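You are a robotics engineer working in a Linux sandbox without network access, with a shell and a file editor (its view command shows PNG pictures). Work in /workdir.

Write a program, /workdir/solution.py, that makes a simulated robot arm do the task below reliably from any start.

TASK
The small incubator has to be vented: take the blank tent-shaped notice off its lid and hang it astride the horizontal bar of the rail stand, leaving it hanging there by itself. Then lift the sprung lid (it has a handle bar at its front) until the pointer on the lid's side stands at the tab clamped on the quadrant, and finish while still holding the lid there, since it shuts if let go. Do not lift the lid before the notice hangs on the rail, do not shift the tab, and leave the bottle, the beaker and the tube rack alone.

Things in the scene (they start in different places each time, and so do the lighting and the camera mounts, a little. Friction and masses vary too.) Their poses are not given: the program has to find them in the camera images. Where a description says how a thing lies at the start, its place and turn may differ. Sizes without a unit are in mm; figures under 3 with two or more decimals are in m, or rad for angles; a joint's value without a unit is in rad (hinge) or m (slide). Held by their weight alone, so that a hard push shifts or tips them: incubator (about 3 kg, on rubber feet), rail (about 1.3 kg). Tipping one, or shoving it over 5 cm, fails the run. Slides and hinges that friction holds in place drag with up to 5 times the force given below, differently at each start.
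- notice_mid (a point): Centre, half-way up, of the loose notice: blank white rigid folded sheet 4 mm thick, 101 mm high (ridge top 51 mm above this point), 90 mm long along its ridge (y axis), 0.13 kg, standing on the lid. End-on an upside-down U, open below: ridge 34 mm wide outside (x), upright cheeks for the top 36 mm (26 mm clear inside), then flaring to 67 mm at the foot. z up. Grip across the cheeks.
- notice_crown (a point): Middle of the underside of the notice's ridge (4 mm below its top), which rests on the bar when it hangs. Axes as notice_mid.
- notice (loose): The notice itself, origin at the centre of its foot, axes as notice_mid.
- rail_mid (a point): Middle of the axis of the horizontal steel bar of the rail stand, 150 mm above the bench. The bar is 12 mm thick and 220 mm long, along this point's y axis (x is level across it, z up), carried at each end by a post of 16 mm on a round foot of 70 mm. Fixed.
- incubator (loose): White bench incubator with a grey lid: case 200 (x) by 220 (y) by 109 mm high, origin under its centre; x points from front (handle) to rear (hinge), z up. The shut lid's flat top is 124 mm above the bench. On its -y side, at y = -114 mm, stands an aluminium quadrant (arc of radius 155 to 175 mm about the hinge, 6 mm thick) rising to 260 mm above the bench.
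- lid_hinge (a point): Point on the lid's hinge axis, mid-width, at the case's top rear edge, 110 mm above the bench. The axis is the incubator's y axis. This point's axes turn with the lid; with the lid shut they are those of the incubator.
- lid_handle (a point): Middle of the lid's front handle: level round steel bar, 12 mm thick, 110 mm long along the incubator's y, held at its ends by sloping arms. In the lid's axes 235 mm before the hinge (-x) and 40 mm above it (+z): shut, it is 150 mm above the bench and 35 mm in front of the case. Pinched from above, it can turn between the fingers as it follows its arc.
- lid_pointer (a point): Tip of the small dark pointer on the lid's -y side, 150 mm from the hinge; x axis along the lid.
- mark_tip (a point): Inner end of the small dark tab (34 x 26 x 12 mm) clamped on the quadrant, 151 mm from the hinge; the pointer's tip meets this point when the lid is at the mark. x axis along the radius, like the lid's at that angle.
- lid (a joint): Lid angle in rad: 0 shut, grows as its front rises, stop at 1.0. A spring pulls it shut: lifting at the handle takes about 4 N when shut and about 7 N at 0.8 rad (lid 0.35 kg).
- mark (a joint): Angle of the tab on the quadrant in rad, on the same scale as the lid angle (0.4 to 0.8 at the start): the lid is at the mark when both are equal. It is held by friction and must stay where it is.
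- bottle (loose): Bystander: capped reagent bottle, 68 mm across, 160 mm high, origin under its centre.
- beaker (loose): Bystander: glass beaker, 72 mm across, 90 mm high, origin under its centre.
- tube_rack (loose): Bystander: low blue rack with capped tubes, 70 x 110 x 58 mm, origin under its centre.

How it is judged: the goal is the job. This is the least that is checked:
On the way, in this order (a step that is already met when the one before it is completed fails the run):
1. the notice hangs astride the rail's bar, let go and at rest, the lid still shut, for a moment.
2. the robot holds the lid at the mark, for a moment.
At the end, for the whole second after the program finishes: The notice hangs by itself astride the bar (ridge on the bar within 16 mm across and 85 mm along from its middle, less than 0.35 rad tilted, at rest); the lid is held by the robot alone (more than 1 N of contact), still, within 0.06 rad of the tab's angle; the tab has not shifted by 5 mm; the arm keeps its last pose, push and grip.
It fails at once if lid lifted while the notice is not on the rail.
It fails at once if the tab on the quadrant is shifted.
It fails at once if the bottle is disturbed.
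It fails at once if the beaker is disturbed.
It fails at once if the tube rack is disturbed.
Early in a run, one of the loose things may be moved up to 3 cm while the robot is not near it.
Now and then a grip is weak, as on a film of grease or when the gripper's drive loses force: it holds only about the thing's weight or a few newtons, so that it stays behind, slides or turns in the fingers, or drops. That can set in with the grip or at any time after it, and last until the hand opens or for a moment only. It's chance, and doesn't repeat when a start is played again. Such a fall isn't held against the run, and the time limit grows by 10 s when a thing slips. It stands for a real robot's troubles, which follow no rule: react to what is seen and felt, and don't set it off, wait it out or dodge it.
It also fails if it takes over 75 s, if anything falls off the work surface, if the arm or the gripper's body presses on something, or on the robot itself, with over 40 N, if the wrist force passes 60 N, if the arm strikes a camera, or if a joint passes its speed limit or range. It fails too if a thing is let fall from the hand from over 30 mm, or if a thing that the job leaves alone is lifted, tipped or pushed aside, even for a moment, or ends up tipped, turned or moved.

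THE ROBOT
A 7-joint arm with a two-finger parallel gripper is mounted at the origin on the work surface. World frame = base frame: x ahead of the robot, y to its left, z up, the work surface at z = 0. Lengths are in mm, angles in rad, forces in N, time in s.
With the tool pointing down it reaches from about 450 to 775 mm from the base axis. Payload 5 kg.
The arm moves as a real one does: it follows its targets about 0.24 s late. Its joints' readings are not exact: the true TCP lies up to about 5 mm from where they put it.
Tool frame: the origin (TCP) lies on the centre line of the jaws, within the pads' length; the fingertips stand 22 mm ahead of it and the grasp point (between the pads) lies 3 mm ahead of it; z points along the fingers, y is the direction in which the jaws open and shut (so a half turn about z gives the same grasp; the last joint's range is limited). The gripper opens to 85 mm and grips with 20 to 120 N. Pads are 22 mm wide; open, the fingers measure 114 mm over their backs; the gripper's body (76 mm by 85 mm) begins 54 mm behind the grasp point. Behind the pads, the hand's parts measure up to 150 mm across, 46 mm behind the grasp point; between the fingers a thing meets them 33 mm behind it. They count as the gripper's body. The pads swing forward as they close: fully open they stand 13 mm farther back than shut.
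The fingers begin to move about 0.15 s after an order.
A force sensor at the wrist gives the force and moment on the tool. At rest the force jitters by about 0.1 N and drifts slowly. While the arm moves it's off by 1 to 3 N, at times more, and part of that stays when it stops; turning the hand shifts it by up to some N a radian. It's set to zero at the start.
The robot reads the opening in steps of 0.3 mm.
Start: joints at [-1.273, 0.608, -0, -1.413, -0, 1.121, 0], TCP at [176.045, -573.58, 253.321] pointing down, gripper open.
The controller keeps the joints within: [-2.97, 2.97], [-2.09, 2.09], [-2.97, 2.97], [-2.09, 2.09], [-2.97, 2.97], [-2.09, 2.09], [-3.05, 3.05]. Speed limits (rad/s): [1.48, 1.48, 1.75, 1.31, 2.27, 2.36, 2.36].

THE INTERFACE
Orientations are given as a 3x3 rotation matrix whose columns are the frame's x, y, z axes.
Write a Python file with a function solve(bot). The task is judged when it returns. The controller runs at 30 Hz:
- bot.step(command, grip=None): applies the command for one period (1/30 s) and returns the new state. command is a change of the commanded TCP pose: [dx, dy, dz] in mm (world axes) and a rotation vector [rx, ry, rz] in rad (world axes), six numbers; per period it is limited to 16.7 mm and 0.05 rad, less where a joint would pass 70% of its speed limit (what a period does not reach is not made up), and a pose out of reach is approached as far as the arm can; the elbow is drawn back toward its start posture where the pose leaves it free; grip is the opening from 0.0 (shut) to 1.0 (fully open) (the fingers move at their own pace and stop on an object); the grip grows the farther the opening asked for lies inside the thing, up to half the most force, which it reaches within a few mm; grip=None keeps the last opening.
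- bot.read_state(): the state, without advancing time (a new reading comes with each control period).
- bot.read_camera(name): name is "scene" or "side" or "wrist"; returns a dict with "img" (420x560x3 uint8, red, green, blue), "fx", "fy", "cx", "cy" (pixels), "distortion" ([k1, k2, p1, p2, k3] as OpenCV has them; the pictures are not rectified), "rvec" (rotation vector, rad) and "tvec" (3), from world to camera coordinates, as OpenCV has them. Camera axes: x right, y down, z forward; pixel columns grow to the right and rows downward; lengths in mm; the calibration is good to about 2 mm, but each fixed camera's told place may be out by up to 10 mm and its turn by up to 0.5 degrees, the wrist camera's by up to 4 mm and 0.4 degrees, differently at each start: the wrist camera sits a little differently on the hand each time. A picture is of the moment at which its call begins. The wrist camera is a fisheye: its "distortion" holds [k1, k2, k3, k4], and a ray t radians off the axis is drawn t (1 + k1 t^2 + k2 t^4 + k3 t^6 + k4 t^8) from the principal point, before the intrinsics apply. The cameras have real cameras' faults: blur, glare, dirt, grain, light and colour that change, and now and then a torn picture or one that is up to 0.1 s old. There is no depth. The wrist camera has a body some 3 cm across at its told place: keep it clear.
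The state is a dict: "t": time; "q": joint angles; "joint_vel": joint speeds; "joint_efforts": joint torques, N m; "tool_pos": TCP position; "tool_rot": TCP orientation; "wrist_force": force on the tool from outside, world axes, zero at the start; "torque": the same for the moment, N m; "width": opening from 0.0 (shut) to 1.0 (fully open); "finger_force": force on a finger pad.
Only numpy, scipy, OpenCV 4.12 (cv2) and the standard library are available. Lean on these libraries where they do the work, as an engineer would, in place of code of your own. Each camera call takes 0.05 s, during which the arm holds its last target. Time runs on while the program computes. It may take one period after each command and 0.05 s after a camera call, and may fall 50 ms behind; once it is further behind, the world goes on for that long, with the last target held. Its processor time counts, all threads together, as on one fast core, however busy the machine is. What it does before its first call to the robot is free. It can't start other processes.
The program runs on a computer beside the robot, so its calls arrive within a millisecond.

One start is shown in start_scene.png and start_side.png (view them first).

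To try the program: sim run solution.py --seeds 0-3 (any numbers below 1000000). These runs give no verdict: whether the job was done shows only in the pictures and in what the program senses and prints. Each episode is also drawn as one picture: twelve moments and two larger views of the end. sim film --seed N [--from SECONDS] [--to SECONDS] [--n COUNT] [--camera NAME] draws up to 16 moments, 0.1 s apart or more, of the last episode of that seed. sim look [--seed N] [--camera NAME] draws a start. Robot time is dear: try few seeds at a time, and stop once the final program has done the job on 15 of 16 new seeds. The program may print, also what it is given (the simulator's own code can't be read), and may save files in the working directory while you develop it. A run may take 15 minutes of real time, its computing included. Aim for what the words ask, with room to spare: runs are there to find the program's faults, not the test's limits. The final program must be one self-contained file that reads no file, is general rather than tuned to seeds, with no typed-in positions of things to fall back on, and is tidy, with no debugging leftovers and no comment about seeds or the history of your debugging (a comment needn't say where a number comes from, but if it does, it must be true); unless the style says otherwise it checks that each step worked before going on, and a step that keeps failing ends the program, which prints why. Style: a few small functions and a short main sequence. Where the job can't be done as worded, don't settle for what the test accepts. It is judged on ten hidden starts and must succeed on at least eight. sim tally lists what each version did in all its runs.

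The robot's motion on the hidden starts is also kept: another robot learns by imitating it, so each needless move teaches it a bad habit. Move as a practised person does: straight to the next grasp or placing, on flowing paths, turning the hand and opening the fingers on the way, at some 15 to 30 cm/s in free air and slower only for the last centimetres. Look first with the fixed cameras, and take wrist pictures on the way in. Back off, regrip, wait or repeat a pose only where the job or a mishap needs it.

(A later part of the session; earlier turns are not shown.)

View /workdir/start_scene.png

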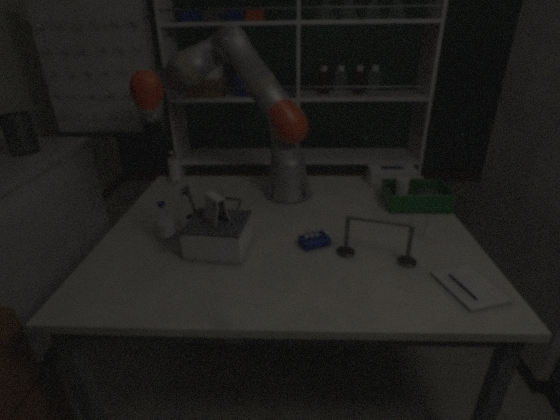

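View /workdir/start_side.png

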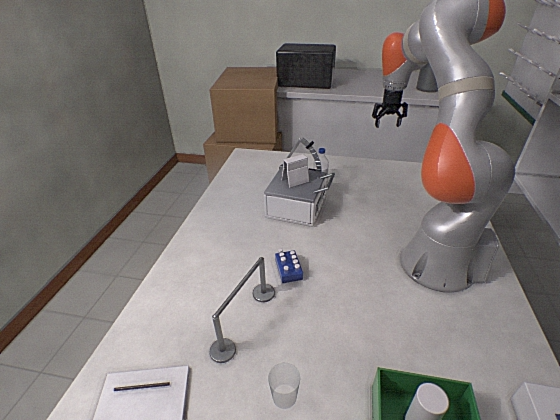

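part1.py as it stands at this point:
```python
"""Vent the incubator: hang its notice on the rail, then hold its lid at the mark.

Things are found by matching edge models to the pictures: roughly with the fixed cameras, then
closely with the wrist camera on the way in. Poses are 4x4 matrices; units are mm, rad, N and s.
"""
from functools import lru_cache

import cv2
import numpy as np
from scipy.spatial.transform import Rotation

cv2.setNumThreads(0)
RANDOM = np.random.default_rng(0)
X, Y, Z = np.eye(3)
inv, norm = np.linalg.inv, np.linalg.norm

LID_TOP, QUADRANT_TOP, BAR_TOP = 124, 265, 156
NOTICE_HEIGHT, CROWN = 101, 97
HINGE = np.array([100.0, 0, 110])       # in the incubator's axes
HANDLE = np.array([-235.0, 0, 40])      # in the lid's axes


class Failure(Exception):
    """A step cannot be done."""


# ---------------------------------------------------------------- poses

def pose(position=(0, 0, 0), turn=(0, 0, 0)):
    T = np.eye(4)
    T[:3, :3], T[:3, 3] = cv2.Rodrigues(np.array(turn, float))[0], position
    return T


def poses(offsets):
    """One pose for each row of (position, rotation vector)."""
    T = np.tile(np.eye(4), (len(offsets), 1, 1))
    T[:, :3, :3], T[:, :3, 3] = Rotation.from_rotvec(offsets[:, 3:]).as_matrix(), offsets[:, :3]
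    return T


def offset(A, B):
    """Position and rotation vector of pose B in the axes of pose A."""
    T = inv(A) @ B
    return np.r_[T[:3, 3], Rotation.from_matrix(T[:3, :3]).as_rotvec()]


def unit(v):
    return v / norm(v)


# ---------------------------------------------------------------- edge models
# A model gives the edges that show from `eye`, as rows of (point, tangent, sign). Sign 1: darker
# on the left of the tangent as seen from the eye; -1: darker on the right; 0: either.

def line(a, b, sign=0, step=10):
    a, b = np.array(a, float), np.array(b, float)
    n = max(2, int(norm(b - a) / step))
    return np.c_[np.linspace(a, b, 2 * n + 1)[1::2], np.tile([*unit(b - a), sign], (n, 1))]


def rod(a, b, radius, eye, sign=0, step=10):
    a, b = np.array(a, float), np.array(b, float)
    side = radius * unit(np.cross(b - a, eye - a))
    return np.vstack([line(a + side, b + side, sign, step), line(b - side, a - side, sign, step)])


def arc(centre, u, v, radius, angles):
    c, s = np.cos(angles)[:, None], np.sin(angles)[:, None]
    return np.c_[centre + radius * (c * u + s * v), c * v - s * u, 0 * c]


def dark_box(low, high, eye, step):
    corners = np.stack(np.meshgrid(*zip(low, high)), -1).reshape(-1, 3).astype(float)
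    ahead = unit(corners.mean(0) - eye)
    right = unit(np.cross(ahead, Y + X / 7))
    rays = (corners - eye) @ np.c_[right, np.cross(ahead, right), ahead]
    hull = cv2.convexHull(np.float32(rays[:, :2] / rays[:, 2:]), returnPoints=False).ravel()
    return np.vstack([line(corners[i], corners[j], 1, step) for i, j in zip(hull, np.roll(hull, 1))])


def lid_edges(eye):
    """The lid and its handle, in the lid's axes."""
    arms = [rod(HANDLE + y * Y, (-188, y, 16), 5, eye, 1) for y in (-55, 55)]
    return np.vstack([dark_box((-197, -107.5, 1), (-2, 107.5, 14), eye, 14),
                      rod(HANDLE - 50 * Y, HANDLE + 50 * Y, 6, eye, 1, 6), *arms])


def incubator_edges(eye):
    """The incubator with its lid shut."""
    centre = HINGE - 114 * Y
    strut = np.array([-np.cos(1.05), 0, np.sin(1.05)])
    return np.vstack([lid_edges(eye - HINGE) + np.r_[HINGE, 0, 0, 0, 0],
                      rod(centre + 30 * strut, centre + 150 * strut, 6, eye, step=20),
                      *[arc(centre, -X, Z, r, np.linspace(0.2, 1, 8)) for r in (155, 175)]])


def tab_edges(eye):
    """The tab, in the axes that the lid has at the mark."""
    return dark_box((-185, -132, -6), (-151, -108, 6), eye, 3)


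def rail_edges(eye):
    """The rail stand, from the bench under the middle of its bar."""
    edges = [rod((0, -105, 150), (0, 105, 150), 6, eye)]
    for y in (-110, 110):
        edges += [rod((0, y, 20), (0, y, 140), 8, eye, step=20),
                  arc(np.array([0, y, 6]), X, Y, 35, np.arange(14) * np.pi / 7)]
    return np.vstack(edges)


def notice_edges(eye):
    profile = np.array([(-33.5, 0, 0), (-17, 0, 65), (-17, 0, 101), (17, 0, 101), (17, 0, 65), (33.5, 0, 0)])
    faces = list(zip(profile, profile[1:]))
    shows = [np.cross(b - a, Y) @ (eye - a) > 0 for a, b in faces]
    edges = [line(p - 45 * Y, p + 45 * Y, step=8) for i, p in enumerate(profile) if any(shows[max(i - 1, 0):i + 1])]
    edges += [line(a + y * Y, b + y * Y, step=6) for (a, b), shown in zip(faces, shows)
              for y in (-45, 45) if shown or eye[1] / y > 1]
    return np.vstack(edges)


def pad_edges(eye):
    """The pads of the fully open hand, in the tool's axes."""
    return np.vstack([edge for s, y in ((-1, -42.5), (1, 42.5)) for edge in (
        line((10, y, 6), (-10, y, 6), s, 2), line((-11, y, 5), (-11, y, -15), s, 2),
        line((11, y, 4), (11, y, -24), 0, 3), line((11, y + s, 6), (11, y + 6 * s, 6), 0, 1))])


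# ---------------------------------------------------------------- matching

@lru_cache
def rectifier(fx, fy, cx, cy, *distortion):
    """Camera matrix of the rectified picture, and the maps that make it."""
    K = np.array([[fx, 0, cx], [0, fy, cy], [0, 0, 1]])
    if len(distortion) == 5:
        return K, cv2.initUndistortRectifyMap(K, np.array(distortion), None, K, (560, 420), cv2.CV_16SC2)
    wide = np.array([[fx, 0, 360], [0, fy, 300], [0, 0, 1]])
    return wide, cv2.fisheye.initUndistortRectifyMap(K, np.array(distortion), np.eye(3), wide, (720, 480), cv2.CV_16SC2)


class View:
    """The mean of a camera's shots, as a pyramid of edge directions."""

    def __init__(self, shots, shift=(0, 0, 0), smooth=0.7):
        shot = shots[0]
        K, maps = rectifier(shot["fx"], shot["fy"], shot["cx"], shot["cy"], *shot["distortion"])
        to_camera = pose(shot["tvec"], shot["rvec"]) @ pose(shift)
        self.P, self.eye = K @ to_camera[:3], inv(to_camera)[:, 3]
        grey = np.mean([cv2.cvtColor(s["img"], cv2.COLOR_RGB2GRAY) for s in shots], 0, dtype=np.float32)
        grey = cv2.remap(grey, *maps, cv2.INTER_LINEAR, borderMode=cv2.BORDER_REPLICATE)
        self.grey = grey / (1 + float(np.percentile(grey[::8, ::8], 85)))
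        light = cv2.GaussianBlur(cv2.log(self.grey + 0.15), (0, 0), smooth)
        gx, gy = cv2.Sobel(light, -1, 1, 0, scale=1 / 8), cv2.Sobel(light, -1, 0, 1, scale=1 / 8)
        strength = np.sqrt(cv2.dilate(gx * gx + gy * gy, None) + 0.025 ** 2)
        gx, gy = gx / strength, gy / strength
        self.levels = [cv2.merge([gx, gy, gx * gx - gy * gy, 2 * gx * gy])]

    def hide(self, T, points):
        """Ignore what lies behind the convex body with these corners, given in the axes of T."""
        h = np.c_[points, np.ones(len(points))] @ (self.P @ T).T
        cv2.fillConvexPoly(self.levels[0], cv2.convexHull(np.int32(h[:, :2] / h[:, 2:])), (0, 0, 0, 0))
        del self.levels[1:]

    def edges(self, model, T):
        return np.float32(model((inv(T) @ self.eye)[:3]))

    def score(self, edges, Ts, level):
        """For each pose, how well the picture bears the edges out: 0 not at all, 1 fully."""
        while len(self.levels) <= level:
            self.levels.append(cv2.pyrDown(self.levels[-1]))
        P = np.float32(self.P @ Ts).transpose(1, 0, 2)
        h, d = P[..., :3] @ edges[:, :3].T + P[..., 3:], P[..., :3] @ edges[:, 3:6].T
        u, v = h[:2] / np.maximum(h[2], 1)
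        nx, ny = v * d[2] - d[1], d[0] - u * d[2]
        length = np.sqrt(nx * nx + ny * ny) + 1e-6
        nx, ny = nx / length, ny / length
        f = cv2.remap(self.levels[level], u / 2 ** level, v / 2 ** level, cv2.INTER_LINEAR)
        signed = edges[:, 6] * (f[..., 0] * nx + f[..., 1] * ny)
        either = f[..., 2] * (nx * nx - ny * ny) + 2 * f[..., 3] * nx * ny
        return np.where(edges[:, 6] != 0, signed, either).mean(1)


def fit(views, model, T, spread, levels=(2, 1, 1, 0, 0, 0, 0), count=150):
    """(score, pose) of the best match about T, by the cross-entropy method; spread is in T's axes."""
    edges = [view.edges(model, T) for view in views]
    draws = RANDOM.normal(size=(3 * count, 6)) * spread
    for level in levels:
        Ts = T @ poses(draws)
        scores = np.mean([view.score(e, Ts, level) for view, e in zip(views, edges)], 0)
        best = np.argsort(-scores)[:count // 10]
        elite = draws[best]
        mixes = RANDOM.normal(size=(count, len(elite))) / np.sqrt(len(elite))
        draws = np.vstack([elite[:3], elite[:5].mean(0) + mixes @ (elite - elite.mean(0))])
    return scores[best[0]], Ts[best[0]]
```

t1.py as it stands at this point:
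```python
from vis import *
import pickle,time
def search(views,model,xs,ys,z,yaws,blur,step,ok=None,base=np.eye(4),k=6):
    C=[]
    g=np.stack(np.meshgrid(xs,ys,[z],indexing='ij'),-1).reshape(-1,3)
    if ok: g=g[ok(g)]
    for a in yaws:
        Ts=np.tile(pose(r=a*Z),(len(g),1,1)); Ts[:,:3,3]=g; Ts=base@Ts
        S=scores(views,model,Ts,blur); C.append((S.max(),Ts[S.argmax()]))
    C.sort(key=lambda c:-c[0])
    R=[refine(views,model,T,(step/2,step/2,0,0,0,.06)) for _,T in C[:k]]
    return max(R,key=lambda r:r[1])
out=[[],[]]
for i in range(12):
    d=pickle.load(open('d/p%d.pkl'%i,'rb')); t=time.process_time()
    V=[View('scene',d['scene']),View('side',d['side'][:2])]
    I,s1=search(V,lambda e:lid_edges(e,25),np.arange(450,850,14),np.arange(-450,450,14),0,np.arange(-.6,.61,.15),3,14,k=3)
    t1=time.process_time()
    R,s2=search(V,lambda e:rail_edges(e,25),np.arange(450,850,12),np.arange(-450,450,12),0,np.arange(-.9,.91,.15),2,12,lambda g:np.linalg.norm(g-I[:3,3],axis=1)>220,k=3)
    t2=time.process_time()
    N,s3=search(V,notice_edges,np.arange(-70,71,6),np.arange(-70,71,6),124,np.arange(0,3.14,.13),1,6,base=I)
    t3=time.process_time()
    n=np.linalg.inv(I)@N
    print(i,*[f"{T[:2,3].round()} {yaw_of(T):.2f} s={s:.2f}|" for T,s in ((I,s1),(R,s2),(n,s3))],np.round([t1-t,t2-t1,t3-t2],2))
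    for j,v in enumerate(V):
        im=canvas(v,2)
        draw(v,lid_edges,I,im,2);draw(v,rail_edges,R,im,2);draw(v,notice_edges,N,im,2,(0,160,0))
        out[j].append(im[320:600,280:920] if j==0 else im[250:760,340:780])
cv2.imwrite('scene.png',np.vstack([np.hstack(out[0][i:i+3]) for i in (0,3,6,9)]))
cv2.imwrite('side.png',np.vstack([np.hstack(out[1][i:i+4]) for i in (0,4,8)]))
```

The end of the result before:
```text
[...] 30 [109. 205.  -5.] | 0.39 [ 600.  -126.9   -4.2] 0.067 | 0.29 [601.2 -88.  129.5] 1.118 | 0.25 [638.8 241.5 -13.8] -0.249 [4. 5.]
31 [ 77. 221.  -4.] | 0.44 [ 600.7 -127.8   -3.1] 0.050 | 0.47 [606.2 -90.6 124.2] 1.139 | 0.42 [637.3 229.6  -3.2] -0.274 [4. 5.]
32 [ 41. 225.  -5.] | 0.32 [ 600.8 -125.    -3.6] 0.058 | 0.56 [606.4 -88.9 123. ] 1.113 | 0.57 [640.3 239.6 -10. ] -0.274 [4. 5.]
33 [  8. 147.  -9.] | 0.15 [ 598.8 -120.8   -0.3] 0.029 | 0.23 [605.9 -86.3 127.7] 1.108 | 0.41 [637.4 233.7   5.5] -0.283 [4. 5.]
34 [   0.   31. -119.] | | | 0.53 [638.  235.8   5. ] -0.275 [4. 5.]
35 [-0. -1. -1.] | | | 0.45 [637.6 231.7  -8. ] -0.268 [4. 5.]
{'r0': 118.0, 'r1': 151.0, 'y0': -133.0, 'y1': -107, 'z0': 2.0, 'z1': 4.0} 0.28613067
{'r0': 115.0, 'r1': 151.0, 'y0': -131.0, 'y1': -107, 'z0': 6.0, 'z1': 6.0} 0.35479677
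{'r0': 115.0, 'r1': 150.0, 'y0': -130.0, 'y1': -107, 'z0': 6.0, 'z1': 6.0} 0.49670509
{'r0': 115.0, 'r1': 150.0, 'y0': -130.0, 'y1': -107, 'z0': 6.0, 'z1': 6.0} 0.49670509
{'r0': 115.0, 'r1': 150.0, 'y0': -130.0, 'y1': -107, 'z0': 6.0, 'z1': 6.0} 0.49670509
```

```bash
cd /workdir; python3 - <<'E'
s=open('part1.py').read()
i=s.index("def fit(")
s=s[:i]+'''def fit(views, model, T, spread, coarsest=2, count=200):
    """(score, pose) of the best match about T, by the cross-entropy method; spread is in T's axes."""
    edges = [view.edges(model, T) for view in views]
    grain = np.minimum(spread, (0.6, 0.6, 0.6, 0.006, 0.006, 0.006))
    draws = RANDOM.normal(size=(4 * count, 6)) * spread
    for stage in np.arange(coarsest, -2.1, -0.5):
        Ts = T @ poses(draws)
        scores = np.mean([view.score(e, Ts, max(int(stage), 0)) for view, e in zip(views, edges)], 0)
        best = np.argsort(-scores)[:count // 10]
        elite = draws[best]
        steps = elite[RANDOM.integers(len(elite), size=(3, count))]
        jitter = RANDOM.normal(size=(count, 6)) * grain * 2 ** stage
        draws = np.vstack([elite, steps[0] + 0.6 * (steps[1] - steps[2]) + jitter])
    return scores[best[0]], Ts[best[0]]
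'''
s=s.replace("5, eye, 1) for","5, eye, RS) for").replace("6, eye, 1, 6), *arms","6, eye, RS, 10), *arms").replace("eye, 14),","eye, LS),").replace("class Failure","RS=0;LS=10\nclass Failure")
open('part1.py','w').write(s)
E
cat > t6.py <<'E'
import part1
from part1 import *
import pickle,time
np.set_printoptions(precision=1,suppress=True,linewidth=170)
def tool(s):
    T=pose(s['tool_pos']);T[:3,:3]=s['tool_rot'];return T
def yaw(T): return np.arctan2(T[1,0],T[0,0])
for i,ks in ((1,(12,13,15,19,24,28,30,32,33,34)),(0,(8,10,14,17,18,20,21,23,24,25))):
    d=pickle.load(open('d/f%d.pkl'%i,'rb'))
    s,c=d['pics'][0];H=tool(s);sc,F=fit([View([c])],pad_edges,H,(2.5,2.5,2.5,0,0,0)); o=offset(H,F)[:3];print(o,sc)
    for k in ks:
        s,c=d['pics'][k];v=View([c],s['tool_rot']@o);out=[];t=time.process_time()
        for RS,lev in ((0,3),(0,2),(1,2)):
            part1.RS=RS
            r=[fit([v],incubator_edges,d['I'],(10,10,3,0,0,.05),lev) for _ in range(4)]
            P=np.array([(T@[-135,0,150,1])[:3] for _,T in r])
            out.append(f"| {np.mean([x[0] for x in r]):.2f} {P.mean(0)} {P.std(0).max():.1f} {yaw(r[0][1]):.3f}")
        print(k,*out,round((time.process_time()-t)*1e3/12))
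E
OMP_NUM_THREADS=1 python3 t6.py
```

```text
[-2.8  0.5 -0.2] 0.7232789
12 | 0.58 [390.  323.4 146.3] 0.1 -0.211 | 0.58 [389.9 323.4 146.2] 0.1 -0.209 | 0.54 [390.  318.8 147.6] 0.2 -0.193 10
13 | 0.57 [390.1 323.7 146.6] 0.1 -0.207 | 0.57 [390.  323.8 146.5] 0.1 -0.207 | 0.57 [390.6 325.  146.9] 0.1 -0.214 10
15 | 0.56 [391.3 326.3 148.1] 0.1 -0.213 | 0.56 [391.2 326.4 148.2] 0.2 -0.212 | 0.57 [391.2 326.2 148. ] 0.1 -0.212 9
19 | 0.42 [390.6 325.8 147.4] 0.4 -0.211 | 0.42 [390.6 325.9 147.3] 0.1 -0.212 | 0.44 [390.5 325.5 147.6] 0.1 -0.208 10
24 | 0.63 [389.1 323.5 146.9] 0.1 -0.204 | 0.63 [389.  323.5 147. ] 0.0 -0.205 | 0.59 [389.4 325.1 147.1] 0.1 -0.212 10
28 | 0.47 [384.8 325.5 150.2] 0.2 -0.218 | 0.47 [384.7 325.5 150.1] 0.1 -0.216 | 0.46 [387.2 325.4 147.9] 0.1 -0.215 10
30 | 0.39 [387.5 324.7 147. ] 0.2 -0.205 | 0.39 [387.5 325.  147.3] 0.3 -0.208 | 0.43 [387.3 325.3 147.5] 0.2 -0.207 10
32 | 0.45 [387.6 324.7 147.3] 0.2 -0.207 | 0.45 [387.5 324.7 147.2] 0.3 -0.205 | 0.47 [387.5 324.8 147.5] 0.1 -0.206 10
33 | 0.39 [387.7 325.  146. ] 0.1 -0.207 | 0.39 [387.7 325.1 146. ] 0.2 -0.208 | 0.40 [387.7 325.3 146.3] 0.1 -0.208 10
34 | 0.38 [387.8 324.8 146. ] 0.1 -0.206 | 0.38 [387.7 324.8 145.9] 0.2 -0.205 | 0.40 [387.7 325.  146. ] 0.1 -0.207 11
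[ 0.3  0.3 -2.7] 0.80033636
8 | 0.39 [ 464.8 -133.1  152.6] 0.1 0.029 | 0.39 [ 464.8 -133.2  152.8] 0.1 0.030 | 0.35 [ 463.8 -139.1  161. ] 0.1 0.039 10
10 | 0.46 [ 465.2 -132.3  148. ] 0.3 0.043 | 0.46 [ 465.2 -132.3  148.1] 0.2 0.042 | 0.37 [ 465.1 -131.1  148.4] 0.1 0.034 11
14 | 0.45 [ 464.7 -132.4  147. ] 0.1 0.043 | 0.45 [ 464.7 -132.4  146.9] 0.1 0.043 | 0.36 [ 464.9 -130.9  147. ] 0.1 0.034 10
17 | 0.45 [ 464.4 -132.4  147.1] 0.1 0.040 | 0.46 [ 464.4 -132.3  147.1] 0.1 0.039 | 0.40 [ 464.2 -131.3  147.2] 0.2 0.032 10
18 | 0.46 [ 462.  -132.4  148.8] 0.1 0.030 | 0.46 [ 462.  -132.4  148.6] 0.1 0.029 | 0.38 [ 461.2 -138.7  158.5] 0.1 0.045 9
20 | 0.40 [ 462.7 -133.6  149.7] 0.2 0.034 | 0.40 [ 462.6 -133.6  150. ] 0.3 0.036 | 0.33 [ 464.  -135.8  146.6] 0.2 0.040 9
21 | 0.36 [ 462.5 -137.2  150.1] 0.2 0.039 | 0.36 [ 462.5 -137.2  149.9] 0.1 0.040 | 0.34 [ 464.7 -137.3  147.4] 0.2 0.039 9
23 | 0.37 [ 462.4 -136.1  149. ] 1.6 0.056 | 0.37 [ 462.4 -136.1  148.8] 1.6 0.056 | 0.35 [ 464.3 -136.3  146.5] 0.1 0.050 10
24 | 0.39 [ 461.4 -133.2  149.5] 0.2 0.027 | 0.39 [ 461.5 -133.2  149.3] 0.2 0.028 | 0.39 [ 464.3 -135.6  146.1] 0.2 0.047 10
25 | 0.32 [ 461.2 -135.9  148.9] 0.1 0.047 | 0.33 [ 462.8 -133.6  147.7] 1.5 0.037 | 0.35 [ 464.2 -135.4  146.7] 0.1 0.045 10
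```

```bash
cd /workdir; python3 - <<'E'
s=open('part1.py').read()
s=s.replace("RS=0;LS=10\n","").replace("eye, RS","eye, 0.5").replace("eye, LS","eye, 10").replace("0.5, 10), *arms","0.5, 8), *arms")
s=s.replace("""        signed = edges[:, 6] * (f[..., 0] * nx + f[..., 1] * ny)
""","""        signed = f[..., 0] * nx + f[..., 1] * ny
""").replace("np.where(edges[:, 6] != 0, signed, either).mean(1)","(edges[:, 6] * signed + (1 - abs(edges[:, 6])) * either).mean(1)")
s=s.replace("-1: darker on the right; 0: either.","-1: darker on the right; 0: either; between: likely.")
s=s.replace("def rail_edges(eye):","def rail_edges(eye):").replace("(0, 105, 150), 6, eye)]","(0, 105, 150), 6, eye, 0.3)]")
s+='''

def search(views, model, xs, ys, z, yaws, base=np.eye(4), allowed=None, level=2):
    """(score, pose) of a thing that stands somewhere on a grid in the axes of base."""
    places = np.array([(x, y, z) for x in xs for y in ys if allowed is None or allowed(x, y)])
    found = []
    for yaw in yaws:
        Ts = np.tile(pose(turn=yaw * Z), (len(places), 1, 1))
        Ts[:, :3, 3] = places
        Ts = base @ Ts
        scores = sum(view.score(view.edges(model, Ts[len(Ts) // 2]), Ts, level) for view in views)
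        found.append((scores.max(), Ts[scores.argmax()]))
    found.sort(key=lambda f: -f[0])
    return max((fit(views, model, T, (8, 8, 0, 0, 0, 0.06), 1, 80) for _, T in found[:4]), key=lambda f: f[0])
'''
open('part1.py','w').write(s)
E
cat > t7.py <<'E'
from part1 import *
import pickle,time,glob
def yaw_of(T): return np.arctan2(T[1,0],T[0,0])
def draw(v,model,T,im,k,col=(0,0,255)):
    E=v.edges(model,T)[:,:3];h=np.c_[E,np.ones(len(E))]@(v.P@T).T
    for p in h[:,:2]/h[:,2:]: cv2.circle(im,tuple(np.int32((p+.5)*k)),1,col,-1)
def canvas(v,k): return cv2.cvtColor(cv2.resize(np.clip(v.grey*200,0,255).astype('uint8'),None,fx=k,fy=k,interpolation=cv2.INTER_CUBIC),cv2.COLOR_GRAY2BGR)
if __name__=='__main__':
  out=[[],[]]
  for i in range(12):
    d=pickle.load(open('d/p%d.pkl'%i,'rb')); t=time.process_time()
    V=[View(d['scene'][:3],smooth=1),View(d['side'][:2])]
    s1,I=search(V,incubator_edges,np.arange(440,780,12),np.arange(-440,440,12),0,np.arange(-.6,.61,.12))
    t1=time.process_time()
    s2,R=search(V,rail_edges,np.arange(440,780,10),np.arange(-440,440,10),0,np.arange(-.75,.76,.125),allowed=lambda x,y:np.hypot(x-I[0,3],y-I[1,3])>220,level=1)
    t2=time.process_time()
    s3,N=search(V,notice_edges,np.arange(-70,71,6),np.arange(-70,71,6),124,np.arange(0,3.14,.13),base=I,level=1)
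    t3=time.process_time()
    n=np.linalg.inv(I)@N
    tb=[]
    for v in V[1:]:
        _,I2=fit([v],incubator_edges,I,(5,5,0,0,0,.02),1);A=np.arange(.33,.87,.01);Ts=np.array([I2@pose(HINGE,a*Y) for a in A]);S=v.score(v.edges(tab_edges,Ts[27]),Ts,0);tb=(round(A[S.argmax()],2),S.max())
    print(i,*[f"{T[:2,3].round()} {yaw_of(T):.2f} s={s:.2f}|" for T,s in ((I,s1),(R,s2),(n,s3))],np.round([t1-t,t2-t1,t3-t2],2),*tb)
    for j,v in enumerate(V):
        im=canvas(v,2)
        draw(v,incubator_edges,I,im,2);draw(v,rail_edges,R,im,2);draw(v,notice_edges,N,im,2,(0,160,0));draw(v,tab_edges,Ts[S.argmax()],im,2,(0,255,255))
        out[j].append(im[320:600,280:920] if j==0 else im[250:760,340:780])
  cv2.imwrite('scene.png',np.vstack([np.hstack(out[0][i:i+3]) for i in (0,3,6,9)]))
  cv2.imwrite('side.png',np.vstack([np.hstack(out[1][i:i+4]) for i in (0,4,8)]))
E
OMP_NUM_THREADS=1 python3 t7.py
```

View /workdir/side.png

```text
0 [526. 263.] -0.24 s=0.31| [597. -89.] 0.19 s=0.35| [20.  2.] 1.09 s=0.33| [0.27 0.17 0.08] 0.68 0.5116799
1 [ 520. -194.] 0.30 s=0.21| [549. 343.] -0.07 s=0.45| [-46.  11.] 1.12 s=0.37| [0.25 0.1  0.08] 0.48 0.2762249
2 [527. 308.] -0.20 s=0.36| [ 580. -187.] -0.35 s=0.61| [36.  9.] 2.60 s=0.37| [0.21 0.11 0.08] 0.74 0.54026747
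3 [ 599. -127.] 0.04 s=0.31| [618. 241.] -0.28 s=0.57| [ 8. 32.] 1.08 s=0.37| [0.21 0.09 0.08] 0.58 0.61214465
4 [600. 164.] -0.19 s=0.26| [ 646. -171.] -0.25 s=0.36| [ 45. -30.] 2.98 s=0.29| [0.22 0.09 0.08] 0.48 0.5884453
5 [596. 235.] -0.07 s=0.31| [ 582. -149.] -0.13 s=0.33| [ 35. -39.] 0.23 s=0.40| [0.21 0.09 0.08] 0.64 0.56111556
6 [ 541. -299.] -0.10 s=0.39| [678. 238.] -0.36 s=0.57| [19. 11.] 0.66 s=0.31| [0.2  0.1  0.08] 0.45 0.61818486
7 [ 585. -185.] -0.12 s=0.40| [639. 288.] 0.26 s=0.45| [-7. -2.] 1.77 s=0.38| [0.2  0.1  0.09] 0.45 0.6391906
8 [566. 171.] 0.10 s=0.25| [ 585. -330.] 0.21 s=0.28| [23. 22.] 0.02 s=0.27| [0.21 0.08 0.08] 0.84 0.268248
9 [568. 227.] -0.23 s=0.29| [566. -79.] -0.29 s=0.23| [ 43. -31.] 2.96 s=0.23| [0.19 0.09 0.08] 0.63 0.5055467
10 [ 553. -286.] 0.17 s=0.35| [572. 261.] 0.34 s=0.52| [10. 25.] 0.10 s=0.31| [0.2  0.09 0.08] 0.73 0.28440478
11 [581. 300.] -0.18 s=0.36| [ 541. -271.] 0.28 s=0.49| [37. 10.] 1.75 s=0.40| [0.21 0.09 0.08] 0.81 0.6157071
```

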